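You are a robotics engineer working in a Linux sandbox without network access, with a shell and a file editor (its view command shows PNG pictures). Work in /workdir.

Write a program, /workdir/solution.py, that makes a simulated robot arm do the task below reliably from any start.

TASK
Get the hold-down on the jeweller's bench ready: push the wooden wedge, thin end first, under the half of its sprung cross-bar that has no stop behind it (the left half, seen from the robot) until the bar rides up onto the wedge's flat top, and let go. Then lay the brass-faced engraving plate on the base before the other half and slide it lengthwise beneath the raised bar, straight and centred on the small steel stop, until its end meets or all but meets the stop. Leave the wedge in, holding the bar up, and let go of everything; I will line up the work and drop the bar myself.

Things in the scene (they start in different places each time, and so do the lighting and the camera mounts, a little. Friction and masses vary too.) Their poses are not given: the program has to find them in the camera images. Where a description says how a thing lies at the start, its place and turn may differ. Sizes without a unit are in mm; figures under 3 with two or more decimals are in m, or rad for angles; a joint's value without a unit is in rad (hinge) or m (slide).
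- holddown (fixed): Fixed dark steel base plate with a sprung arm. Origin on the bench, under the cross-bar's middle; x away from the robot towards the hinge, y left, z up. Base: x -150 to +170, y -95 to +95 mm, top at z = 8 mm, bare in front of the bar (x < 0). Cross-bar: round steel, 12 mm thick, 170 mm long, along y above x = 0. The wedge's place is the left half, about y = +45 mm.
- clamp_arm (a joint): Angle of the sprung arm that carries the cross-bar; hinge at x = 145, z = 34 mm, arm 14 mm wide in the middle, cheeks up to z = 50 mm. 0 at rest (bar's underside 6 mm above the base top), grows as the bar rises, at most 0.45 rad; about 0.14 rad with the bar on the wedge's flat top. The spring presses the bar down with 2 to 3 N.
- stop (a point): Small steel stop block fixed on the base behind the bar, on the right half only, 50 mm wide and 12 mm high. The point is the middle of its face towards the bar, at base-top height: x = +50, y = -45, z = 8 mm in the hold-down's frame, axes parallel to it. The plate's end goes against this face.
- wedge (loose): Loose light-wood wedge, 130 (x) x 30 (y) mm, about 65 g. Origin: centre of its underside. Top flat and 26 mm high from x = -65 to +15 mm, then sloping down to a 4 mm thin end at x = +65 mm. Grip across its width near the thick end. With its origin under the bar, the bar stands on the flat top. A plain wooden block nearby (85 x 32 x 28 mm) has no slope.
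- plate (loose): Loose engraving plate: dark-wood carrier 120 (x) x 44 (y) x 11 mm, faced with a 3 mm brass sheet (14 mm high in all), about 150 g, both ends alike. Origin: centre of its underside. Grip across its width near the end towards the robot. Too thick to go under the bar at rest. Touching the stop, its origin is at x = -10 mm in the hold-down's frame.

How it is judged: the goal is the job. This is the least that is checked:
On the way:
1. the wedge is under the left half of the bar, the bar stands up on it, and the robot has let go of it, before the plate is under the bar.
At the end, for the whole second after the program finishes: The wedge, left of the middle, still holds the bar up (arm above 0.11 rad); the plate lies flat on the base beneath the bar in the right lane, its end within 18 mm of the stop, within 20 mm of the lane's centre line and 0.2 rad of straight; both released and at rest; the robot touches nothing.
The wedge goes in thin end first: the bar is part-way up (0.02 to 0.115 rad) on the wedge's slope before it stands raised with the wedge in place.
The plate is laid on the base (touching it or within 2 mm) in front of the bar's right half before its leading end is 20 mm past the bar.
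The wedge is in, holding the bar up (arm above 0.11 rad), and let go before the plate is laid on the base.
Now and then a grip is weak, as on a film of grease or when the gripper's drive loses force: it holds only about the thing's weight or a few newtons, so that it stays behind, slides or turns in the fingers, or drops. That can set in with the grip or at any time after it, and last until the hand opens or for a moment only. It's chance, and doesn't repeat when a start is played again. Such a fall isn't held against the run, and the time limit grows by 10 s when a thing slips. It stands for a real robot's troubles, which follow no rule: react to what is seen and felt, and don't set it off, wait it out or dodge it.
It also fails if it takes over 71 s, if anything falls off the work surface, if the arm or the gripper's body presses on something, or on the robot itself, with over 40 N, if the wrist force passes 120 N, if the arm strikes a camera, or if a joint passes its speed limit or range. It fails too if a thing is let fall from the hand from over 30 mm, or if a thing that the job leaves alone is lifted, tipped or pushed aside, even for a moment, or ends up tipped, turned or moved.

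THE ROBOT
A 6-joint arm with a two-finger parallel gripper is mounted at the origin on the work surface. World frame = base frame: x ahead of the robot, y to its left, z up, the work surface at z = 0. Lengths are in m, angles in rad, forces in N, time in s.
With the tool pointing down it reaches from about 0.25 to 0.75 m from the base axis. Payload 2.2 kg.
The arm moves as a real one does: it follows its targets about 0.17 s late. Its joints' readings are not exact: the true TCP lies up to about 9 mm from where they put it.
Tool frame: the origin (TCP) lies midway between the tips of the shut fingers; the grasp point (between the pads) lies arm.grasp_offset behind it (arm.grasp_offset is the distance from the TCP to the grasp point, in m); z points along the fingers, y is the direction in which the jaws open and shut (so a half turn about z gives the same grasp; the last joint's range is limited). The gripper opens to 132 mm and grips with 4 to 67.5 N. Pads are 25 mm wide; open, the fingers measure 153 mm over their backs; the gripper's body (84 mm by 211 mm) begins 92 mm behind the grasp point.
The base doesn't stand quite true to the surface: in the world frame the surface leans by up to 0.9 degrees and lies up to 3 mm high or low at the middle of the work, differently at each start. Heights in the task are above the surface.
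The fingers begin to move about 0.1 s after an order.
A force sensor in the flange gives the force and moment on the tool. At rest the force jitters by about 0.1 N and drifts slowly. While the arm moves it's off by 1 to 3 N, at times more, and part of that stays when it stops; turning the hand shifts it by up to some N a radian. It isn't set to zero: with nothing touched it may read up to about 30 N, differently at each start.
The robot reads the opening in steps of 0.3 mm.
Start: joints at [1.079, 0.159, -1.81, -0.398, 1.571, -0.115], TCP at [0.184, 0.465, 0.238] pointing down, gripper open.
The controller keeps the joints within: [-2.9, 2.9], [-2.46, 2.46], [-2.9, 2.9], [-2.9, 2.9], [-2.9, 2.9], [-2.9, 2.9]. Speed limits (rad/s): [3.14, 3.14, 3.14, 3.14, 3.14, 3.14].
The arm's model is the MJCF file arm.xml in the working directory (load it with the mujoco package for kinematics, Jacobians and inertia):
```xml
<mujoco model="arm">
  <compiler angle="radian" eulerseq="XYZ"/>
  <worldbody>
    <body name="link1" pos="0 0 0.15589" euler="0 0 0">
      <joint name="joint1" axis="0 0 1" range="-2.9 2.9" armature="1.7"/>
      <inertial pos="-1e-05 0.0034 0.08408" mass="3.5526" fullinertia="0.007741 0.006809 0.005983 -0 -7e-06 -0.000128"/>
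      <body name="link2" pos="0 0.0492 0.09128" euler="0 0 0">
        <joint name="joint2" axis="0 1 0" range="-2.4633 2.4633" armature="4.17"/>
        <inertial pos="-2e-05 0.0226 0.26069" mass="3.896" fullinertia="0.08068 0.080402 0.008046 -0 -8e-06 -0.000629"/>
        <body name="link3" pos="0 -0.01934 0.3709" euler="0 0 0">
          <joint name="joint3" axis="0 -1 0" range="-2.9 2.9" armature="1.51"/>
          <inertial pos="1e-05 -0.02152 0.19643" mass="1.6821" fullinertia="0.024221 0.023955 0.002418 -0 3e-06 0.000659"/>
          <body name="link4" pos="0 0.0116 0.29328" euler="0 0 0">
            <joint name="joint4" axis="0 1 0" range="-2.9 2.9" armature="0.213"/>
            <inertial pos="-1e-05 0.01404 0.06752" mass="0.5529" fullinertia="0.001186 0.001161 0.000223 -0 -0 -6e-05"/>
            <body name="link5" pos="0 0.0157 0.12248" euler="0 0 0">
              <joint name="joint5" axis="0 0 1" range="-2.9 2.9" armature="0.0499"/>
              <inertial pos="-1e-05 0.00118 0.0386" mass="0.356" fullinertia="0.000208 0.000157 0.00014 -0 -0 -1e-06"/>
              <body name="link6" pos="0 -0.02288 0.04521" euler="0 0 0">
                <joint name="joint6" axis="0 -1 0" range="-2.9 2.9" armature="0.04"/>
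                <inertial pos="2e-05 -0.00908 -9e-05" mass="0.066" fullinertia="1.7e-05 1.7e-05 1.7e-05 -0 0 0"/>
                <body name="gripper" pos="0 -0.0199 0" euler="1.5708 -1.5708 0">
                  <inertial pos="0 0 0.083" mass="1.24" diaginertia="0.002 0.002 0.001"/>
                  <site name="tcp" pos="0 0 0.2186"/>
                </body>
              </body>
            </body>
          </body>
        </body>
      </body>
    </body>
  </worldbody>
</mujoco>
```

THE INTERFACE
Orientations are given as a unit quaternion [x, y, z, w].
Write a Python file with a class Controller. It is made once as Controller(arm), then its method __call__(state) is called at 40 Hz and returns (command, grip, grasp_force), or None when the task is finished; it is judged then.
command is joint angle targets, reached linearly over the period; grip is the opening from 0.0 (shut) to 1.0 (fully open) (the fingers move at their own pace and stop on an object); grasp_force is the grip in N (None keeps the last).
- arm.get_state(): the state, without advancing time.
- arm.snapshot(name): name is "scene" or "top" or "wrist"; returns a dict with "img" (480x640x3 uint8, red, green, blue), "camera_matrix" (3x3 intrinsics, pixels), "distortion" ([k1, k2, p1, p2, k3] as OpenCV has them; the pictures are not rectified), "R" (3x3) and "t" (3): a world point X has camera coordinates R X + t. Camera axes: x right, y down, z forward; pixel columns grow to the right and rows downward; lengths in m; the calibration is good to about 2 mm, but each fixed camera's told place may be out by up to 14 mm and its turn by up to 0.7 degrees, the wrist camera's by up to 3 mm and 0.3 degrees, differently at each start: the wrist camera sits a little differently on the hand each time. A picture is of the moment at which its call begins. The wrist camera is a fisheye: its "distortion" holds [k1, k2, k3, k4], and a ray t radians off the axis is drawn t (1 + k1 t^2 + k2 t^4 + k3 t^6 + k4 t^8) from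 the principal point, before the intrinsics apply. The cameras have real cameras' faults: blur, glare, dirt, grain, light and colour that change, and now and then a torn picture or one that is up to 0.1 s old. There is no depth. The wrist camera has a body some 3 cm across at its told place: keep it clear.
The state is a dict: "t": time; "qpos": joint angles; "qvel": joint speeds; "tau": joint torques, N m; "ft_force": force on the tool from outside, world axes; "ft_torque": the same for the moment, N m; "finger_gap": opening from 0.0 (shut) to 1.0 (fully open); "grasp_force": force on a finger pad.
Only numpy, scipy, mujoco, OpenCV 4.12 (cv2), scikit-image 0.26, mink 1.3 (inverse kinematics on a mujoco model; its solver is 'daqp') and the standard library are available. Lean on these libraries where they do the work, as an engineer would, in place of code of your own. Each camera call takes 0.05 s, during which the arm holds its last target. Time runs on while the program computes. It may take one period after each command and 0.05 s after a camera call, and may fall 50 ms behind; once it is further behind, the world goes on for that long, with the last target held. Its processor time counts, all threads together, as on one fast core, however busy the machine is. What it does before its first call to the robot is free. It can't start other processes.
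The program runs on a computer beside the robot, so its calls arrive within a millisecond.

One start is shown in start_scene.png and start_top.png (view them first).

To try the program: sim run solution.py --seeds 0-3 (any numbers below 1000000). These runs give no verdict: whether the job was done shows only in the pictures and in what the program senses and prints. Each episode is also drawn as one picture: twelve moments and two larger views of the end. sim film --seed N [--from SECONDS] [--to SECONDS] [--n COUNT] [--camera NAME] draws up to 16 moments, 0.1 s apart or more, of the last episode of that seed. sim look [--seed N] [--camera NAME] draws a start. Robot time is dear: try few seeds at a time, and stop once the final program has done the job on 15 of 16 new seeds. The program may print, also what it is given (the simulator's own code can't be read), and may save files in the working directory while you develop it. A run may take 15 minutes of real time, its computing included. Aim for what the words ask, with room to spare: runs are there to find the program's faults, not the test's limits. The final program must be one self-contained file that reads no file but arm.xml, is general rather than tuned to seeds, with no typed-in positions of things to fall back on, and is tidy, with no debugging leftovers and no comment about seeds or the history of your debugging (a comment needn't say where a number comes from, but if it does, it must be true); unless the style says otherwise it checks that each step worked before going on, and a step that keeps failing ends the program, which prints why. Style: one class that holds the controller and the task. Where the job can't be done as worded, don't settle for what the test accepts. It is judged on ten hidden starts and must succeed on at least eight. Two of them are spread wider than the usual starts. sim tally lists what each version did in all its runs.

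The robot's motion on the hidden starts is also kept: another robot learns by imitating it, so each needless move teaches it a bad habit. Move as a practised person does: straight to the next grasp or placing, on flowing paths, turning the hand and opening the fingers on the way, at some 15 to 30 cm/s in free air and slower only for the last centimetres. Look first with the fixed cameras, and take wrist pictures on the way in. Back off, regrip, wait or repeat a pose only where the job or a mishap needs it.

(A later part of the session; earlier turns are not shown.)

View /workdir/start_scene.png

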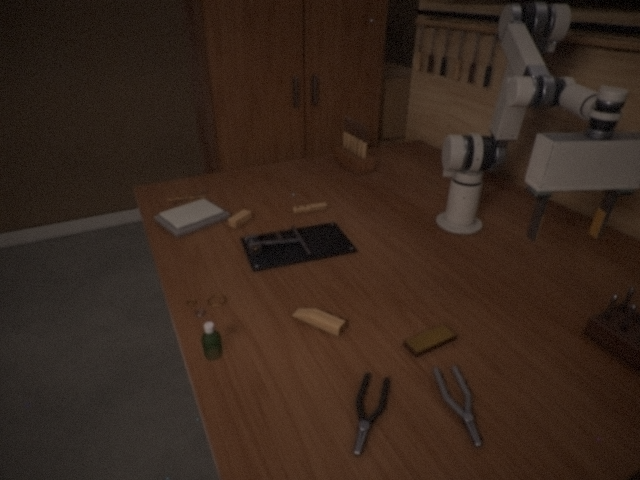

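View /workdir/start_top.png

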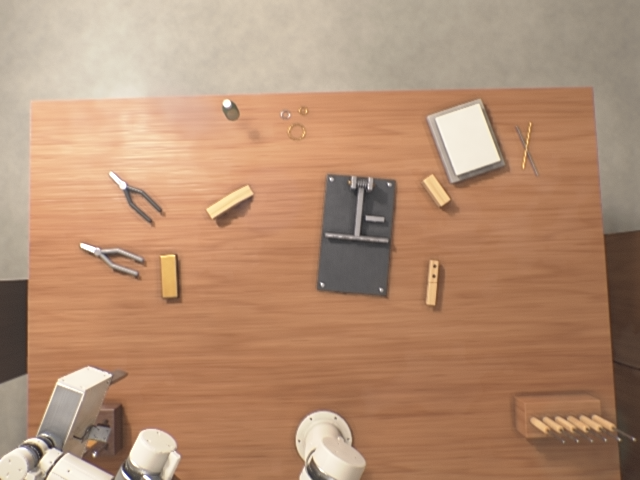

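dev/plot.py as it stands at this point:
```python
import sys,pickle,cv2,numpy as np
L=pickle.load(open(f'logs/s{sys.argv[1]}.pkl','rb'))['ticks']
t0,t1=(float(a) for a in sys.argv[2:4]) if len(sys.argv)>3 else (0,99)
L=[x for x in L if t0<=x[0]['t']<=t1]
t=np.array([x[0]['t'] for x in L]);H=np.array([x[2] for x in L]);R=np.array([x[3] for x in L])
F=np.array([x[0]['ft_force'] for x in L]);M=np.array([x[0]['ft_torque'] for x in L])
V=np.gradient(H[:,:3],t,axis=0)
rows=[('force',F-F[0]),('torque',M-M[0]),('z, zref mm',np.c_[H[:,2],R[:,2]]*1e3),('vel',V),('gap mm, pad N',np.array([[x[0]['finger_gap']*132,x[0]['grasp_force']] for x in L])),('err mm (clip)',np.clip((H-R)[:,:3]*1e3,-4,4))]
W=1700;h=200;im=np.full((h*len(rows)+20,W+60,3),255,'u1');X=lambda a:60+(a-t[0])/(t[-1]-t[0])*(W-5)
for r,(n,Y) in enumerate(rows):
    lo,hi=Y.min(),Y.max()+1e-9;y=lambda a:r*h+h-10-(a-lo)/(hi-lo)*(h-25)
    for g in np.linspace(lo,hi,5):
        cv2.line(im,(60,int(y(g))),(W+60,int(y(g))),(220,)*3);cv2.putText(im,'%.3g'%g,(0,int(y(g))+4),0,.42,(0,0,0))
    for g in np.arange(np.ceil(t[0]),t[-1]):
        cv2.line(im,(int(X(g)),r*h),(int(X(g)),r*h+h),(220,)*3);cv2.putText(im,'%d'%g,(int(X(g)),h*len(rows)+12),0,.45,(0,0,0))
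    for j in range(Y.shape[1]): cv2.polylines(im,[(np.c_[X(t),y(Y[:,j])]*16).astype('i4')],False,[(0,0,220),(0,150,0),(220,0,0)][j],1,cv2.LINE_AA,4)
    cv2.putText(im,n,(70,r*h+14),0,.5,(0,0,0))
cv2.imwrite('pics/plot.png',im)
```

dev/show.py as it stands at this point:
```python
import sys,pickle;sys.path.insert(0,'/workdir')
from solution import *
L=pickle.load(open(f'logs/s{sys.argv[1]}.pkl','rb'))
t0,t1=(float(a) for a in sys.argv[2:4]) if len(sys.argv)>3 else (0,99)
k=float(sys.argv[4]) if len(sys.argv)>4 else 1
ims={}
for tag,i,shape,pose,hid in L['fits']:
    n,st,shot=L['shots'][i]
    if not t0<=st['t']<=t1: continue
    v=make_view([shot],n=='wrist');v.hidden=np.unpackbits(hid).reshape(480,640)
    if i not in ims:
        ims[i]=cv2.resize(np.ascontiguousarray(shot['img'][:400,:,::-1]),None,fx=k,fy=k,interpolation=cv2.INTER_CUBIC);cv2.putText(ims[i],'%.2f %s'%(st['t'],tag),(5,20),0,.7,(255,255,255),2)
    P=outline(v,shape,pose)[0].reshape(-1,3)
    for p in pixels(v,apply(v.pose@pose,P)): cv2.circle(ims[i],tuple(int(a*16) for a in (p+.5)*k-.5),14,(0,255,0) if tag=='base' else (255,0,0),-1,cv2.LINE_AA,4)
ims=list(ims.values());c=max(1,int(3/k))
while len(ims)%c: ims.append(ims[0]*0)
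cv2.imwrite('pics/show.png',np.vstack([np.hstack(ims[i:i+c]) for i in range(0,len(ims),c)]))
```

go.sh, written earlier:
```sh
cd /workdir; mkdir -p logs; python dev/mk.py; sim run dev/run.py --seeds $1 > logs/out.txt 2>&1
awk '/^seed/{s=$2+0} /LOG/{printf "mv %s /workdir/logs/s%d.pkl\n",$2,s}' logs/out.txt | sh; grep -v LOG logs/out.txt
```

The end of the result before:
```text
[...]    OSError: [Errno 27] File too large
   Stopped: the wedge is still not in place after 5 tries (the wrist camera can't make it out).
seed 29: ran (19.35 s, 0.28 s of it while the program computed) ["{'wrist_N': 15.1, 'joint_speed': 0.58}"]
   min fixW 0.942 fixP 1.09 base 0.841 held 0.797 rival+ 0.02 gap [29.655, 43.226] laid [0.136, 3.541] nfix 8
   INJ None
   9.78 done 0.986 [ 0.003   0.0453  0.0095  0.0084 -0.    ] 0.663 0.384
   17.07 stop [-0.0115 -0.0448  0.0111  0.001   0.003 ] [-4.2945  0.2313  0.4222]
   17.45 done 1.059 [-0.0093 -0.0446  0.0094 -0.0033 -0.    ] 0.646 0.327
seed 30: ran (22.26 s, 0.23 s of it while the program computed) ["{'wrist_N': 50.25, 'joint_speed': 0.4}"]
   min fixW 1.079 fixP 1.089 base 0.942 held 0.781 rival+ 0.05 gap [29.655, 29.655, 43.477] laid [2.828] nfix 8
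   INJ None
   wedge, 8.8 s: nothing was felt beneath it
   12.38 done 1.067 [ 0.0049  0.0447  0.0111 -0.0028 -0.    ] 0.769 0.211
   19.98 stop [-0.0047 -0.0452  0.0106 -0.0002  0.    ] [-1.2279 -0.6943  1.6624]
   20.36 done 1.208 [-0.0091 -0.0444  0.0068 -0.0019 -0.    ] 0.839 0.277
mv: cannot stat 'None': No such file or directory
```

```bash
cd /workdir; sec(){ awk "/^seed $1:/{f=1;print;next} /^seed [0-9]+:/{f=0} f" logs/out.txt | cut -c1-125; }; sec 28 | sed -n '4,46p'; echo; sec 25 | sed -n '10,50p'; echo; sec 30 | sed -n '10,26p'; sec 24 | grep -B4 "fell";sec 27 | grep -B4 "fell"; ls -t pics | head -12; python dev/plot.py 30 6.5 10.5
```

View /workdir/pics/plot.png

```text
    INJ None
    0.32 survey wedge [0.8453 0.6776 0.6602 0.6286] [ 0.3188 -0.2992  0.     -2.0637 -0.    ]
    0.39 survey plate [0.7352 0.532  0.4528 0.4269] [ 0.5493 -0.2585  0.      0.5932 -0.    ]
    3.44 fix wedge 0.238 [ 0.3243 -0.3177  0.0095 -2.0774 -0.    ]
    3.72 fix wedge 0.265 [ 0.3224 -0.3208  0.0156 -2.0728 -0.    ]
    3.99 fix wedge 0.284 [ 0.3223 -0.3207  0.014  -2.0656 -0.    ]
    4.27 fix wedge 0.262 [ 0.3207 -0.3245 -0.0022 -2.0706 -0.    ]
    4.52 fix wedge 0.25 [ 0.3208 -0.3238  0.0016 -2.0703 -0.    ]
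    4.77 fix wedge 0.21 [ 0.3225 -0.3249 -0.0026 -2.1171 -0.    ]
    5.02 fix wedge 0.272 [ 0.3241 -0.3174  0.0025 -2.0693 -0.    ]
    5.27 fix wedge 0.265 [ 0.3241 -0.3202  0.0156 -2.0652 -0.    ]
    5.52 fix wedge 0.275 [ 0.3241 -0.3201  0.0146 -2.0678 -0.    ]
    5.77 fix wedge 0.27 [ 0.3242 -0.3202  0.0153 -2.0684 -0.    ]
    6.02 fix wedge 0.248 [ 0.322  -0.3187  0.0157 -2.0731 -0.    ]
    6.27 fix wedge 0.249 [ 0.3243 -0.3177  0.0048 -2.0768 -0.    ]
    6.52 fix wedge 0.264 [ 0.3245 -0.318   0.0043 -2.0716 -0.    ]
    6.77 fix wedge 0.259 [ 0.3244 -0.3181  0.0039 -2.0693 -0.    ]
    wedge, 7.0 s: the wrist camera can't make it out
    9.17 fix wedge 0.592 [ 0.4072  0.3066  0.0022  0.0568 -0.    ]
    9.42 fix wedge 0.674 [ 0.4061  0.3043  0.0139  0.0197 -0.    ]
    9.42 turned 0.739
    11.94 fix wedge 0.618 [ 0.3954  0.3036  0.0224 -3.1296 -0.    ]
    12.19 fix wedge 0.682 [ 0.3961  0.3019  0.0213 -3.1244 -0.    ]
    12.19 turned 0.709
    12.44 fix wedge 0.708 [ 0.4009  0.3014  0.0094 -3.1224 -0.    ]
    12.89 fix wedge 0.541 [ 0.4016  0.3012  0.0081 -3.1293 -0.    ]
    13.57 closed 31.666 34.95 [ 0.042  -0.     -0.0101 -0.0007 -0.    ]
    13.57 carry [ 0.009  -0.0036] 0.028 0.64
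    14.12 held 0.43 [ 0.0006  0.0001 -0.0001  0.0046  0.    ] 0.796 [-0.043   0.      0.0175  0.      0.1525]
    14.17 held 0.448 [ 0.0006 -0.0005 -0.0003  0.0149  0.    ] 0.783 [-0.043  -0.      0.0175 -0.      0.1525]
    wedge, 14.2 s: it slipped in the fingers
    17.99 search 0.46 True [ 0.4461  0.1827  0.0218 -0.1809 -0.    ]
    17.99 search 0.101 False [ 0.4073  0.3314  0.0098 -0.9296 -0.    ]
    17.99 search 0.132 True [ 0.4855  0.3369 -0.0011  0.4426 -0.    ]
    17.99 search 0.536 True [ 0.3978  0.1914  0.0099 -0.2176 -0.    ]
    17.99 search 0.45 True [ 0.4842  0.2145  0.0103 -0.1494 -0.    ]
    19.07 search 0.526 True [ 0.446   0.1832  0.0229 -0.1761 -0.    ]
    19.07 search 0.126 True [ 0.3854  0.3411 -0.     -0.0855 -0.    ]
    19.07 search 0.526 True [ 0.446   0.1832  0.0229 -0.1753 -0.    ]
    19.07 search 0.106 True [ 0.4242  0.3703  0.0127 -1.5686 -0.    ]
    19.07 search 0.448 True [ 0.5004  0.2134  0.0108 -0.1539 -0.    ]
    20.14 search 0.527 True [ 0.4456  0.1831  0.021  -0.1793 -0.    ]
    20.14 search 0.118 True [ 0.3861  0.3438 -0.0096  0.0547 -0.    ]

    2.60 fix wedge 1.185 [ 0.4631  0.3097  0.0047  1.9163 -0.    ]
    3.05 fix wedge 1.046 [ 0.4632  0.3091  0.0076  1.9146 -0.    ]
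    3.70 closed 29.655 34.767 [ 0.042   0.     -0.0091 -0.0002 -0.    ]
    3.70 carry [ 0. -0.] 0.026 0.12
    wedge, 4.0 s: the grip has gone slack
    INJ on 4.42
    5.28 search 1.055 True [ 0.4622  0.3093  0.0029  1.9101 -0.    ]
    5.28 search 1.054 True [ 0.4622  0.3092  0.0029  1.9107 -0.    ]
    5.28 search 0.862 True [ 0.456   0.3271  0.0013  1.915  -0.    ]
    5.28 search 0.2 True [ 0.5683  0.4647  0.0074  0.3357 -0.    ]
    5.28 search 0.78 True [ 0.4691  0.2902  0.0061  1.9147 -0.    ]
    6.05 closed 29.906 34.693 [ 0.0425  0.0005 -0.0106  0.0008  0.0001]
    6.05 carry [ 0. -0.] 0.026 0.12
    6.60 held 1.033 [ 0.0004  0.0025  0.0005 -0.0251  0.    ] 1.028 [0.0003 0.     0.0007 0.     0.0108]
    7.10 held 1.026 [ 0.0001  0.0011  0.0001 -0.0105 -0.    ] 1.026 [-0.      0.      0.      0.     -0.0011]
    7.60 held 1.093 [-0.0001 -0.0001  0.002  -0.001   0.    ] 1.095 [-0.0002  0.     -0.0004 -0.     -0.0091]
    7.92 held 0.913 [ 0.0001 -0.0005 -0.      0.0154  0.    ] 0.858 [-0.0009  0.      0.0043  0.     -0.0061]
    7.92 base 0.916 [ 0.5344 -0.1313  0.0018 -0.0636 -0.    ]
    8.18 held 0.787 [ 0.0015  0.0001  0.0031  0.0039 -0.    ] 0.821 [-0.0019  0.      0.0021 -0.     -0.0431]
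    8.18 base 1.037 [ 0.5353 -0.1288  0.0046 -0.0583 -0.    ]
    8.43 held 0.789 [ 0.0015 -0.0002  0.0032  0.0015 -0.    ] 0.869 [-0.0022 -0.      0.0025 -0.     -0.0502]
    8.43 base 1.068 [ 0.535  -0.128   0.0046 -0.0541 -0.    ]
    wedge, 9.8 s: nothing was felt beneath it
    LOG /workdir/logs/1799214620094619050.pkl

    4.08 fix wedge 1.109 [ 0.3705 -0.3271  0.0036 -1.9315 -0.    ]
    4.53 fix wedge 1.141 [ 0.3701 -0.3263  0.0037 -1.935  -0.    ]
    5.18 closed 29.655 34.899 [ 0.0419 -0.0003 -0.0103 -0.0001  0.0003]
    5.18 carry [-0.0238 -0.0003] 0.026 0.08
    5.73 held 1.037 [ 0.0003 -0.0009  0.0001  0.0113  0.    ] 1.036 [ 0.      0.     -0.     -0.     -0.0002]
    6.23 held 0.969 [-0.0008  0.0007 -0.0025  0.0031 -0.    ] 0.973 [0.0003 0.     0.0005 0.     0.0169]
    6.73 held 0.916 [ 0.0007 -0.0006 -0.0004  0.0236  0.    ] 0.916 [-0.      0.      0.0001 -0.     -0.0017]
    6.96 held 0.781 [ 0.0015 -0.0005  0.0005  0.0071 -0.    ] 0.831 [-0.0022 -0.     -0.0038  0.     -0.0875]
    6.96 base 1.018 [ 0.5114 -0.0238 -0.0009  0.0466 -0.    ]
    7.21 held 0.958 [ 0.0018  0.0004  0.0007 -0.0154 -0.    ] 0.979 [-0.0018 -0.     -0.0034  0.     -0.0867]
    7.21 base 1.153 [ 0.5115 -0.0252 -0.0001  0.0403 -0.    ]
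    7.46 held 1.005 [-0.0003 -0.0001  0.0044 -0.0105 -0.    ] 1.009 [-0.0011 -0.     -0.0017 -0.     -0.0522]
    7.46 base 1.172 [ 0.5111 -0.0259 -0.0002  0.0357 -0.    ]
    wedge, 8.8 s: nothing was felt beneath it
    9.46 search 1.122 True [ 0.431   0.0156  0.0119  0.0298 -0.    ]
    9.46 search 1.122 True [ 0.431   0.0156  0.0119  0.0301 -0.    ]
    9.46 search 0.792 True [ 0.4753  0.0165  0.0113  0.0235 -0.    ]
    17.81 fix plate 1.19 [ 0.5047  0.2903  0.0096 -0.3762 -0.    ]
    18.26 fix plate 1.233 [ 0.5041  0.2899  0.0082 -0.3814 -0.    ]
    18.91 closed 43.477 34.756 [ 0.0359 -0.0001 -0.0029 -0.0001  0.0003]
    18.91 carry [-0.0485  0.0048] 0.046 0.36
    plate, 19.3 s: it fell from the fingers
    12.19 closed 43.477 34.857 [ 0.0359 -0.     -0.0028 -0.      0.0003]
    12.19 carry [-0.016   0.0043] 0.046 0.12
    12.74 held 0.591 [ 0.002  -0.0026 -0.0017 -0.036   0.    ] 0.704 [-0.0001  0.     -0.0004  0.      0.3405]
    12.79 held 0.559 [ 0.0027 -0.0034 -0.0012 -0.0441 -0.    ] 0.624 [0.0006 0.     0.002  0.     0.4737]
    plate, 12.9 s: it fell from the fingers
film_75_30.png
film_75_29.png
film_75_28.png
film_75_27.png
film_75_26.png
film_75_25.png
film_75_24.png
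film_75_23.png
show.png
part_2_15.png
plot.png
film_67_22.png
```

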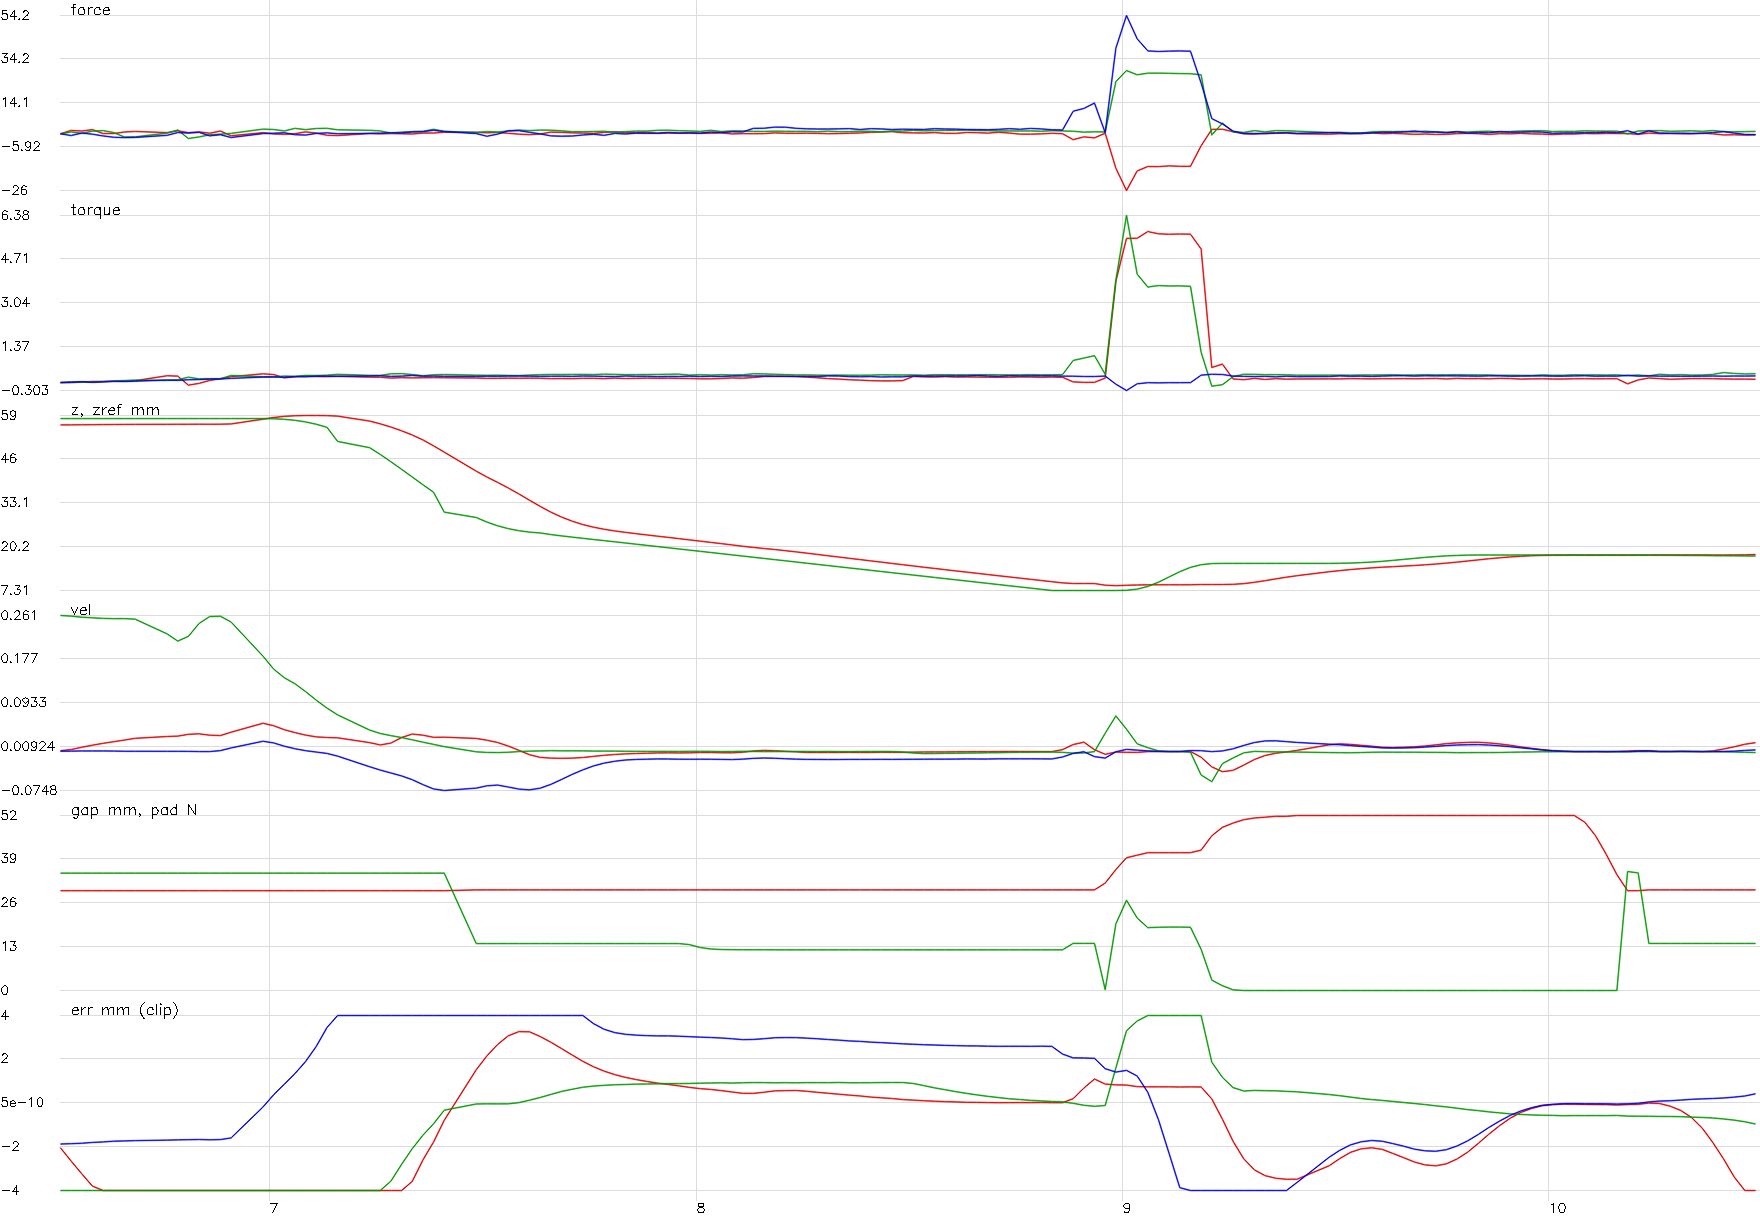

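```bash
cd /workdir; rm -f logs/17*.pkl; echo '[]' > dev/faults.json; sed -i "s/st\['t'\]>60/st['t']>4.6/" dev/mk.py; sh dev/go.sh 28 >/dev/null; sed -i "s/st\['t'\]>4.6/len(s.log['shots'])>58/" dev/mk.py; python dev/show.py 28; python dev/plot.py 28
```

View /workdir/pics/show.png

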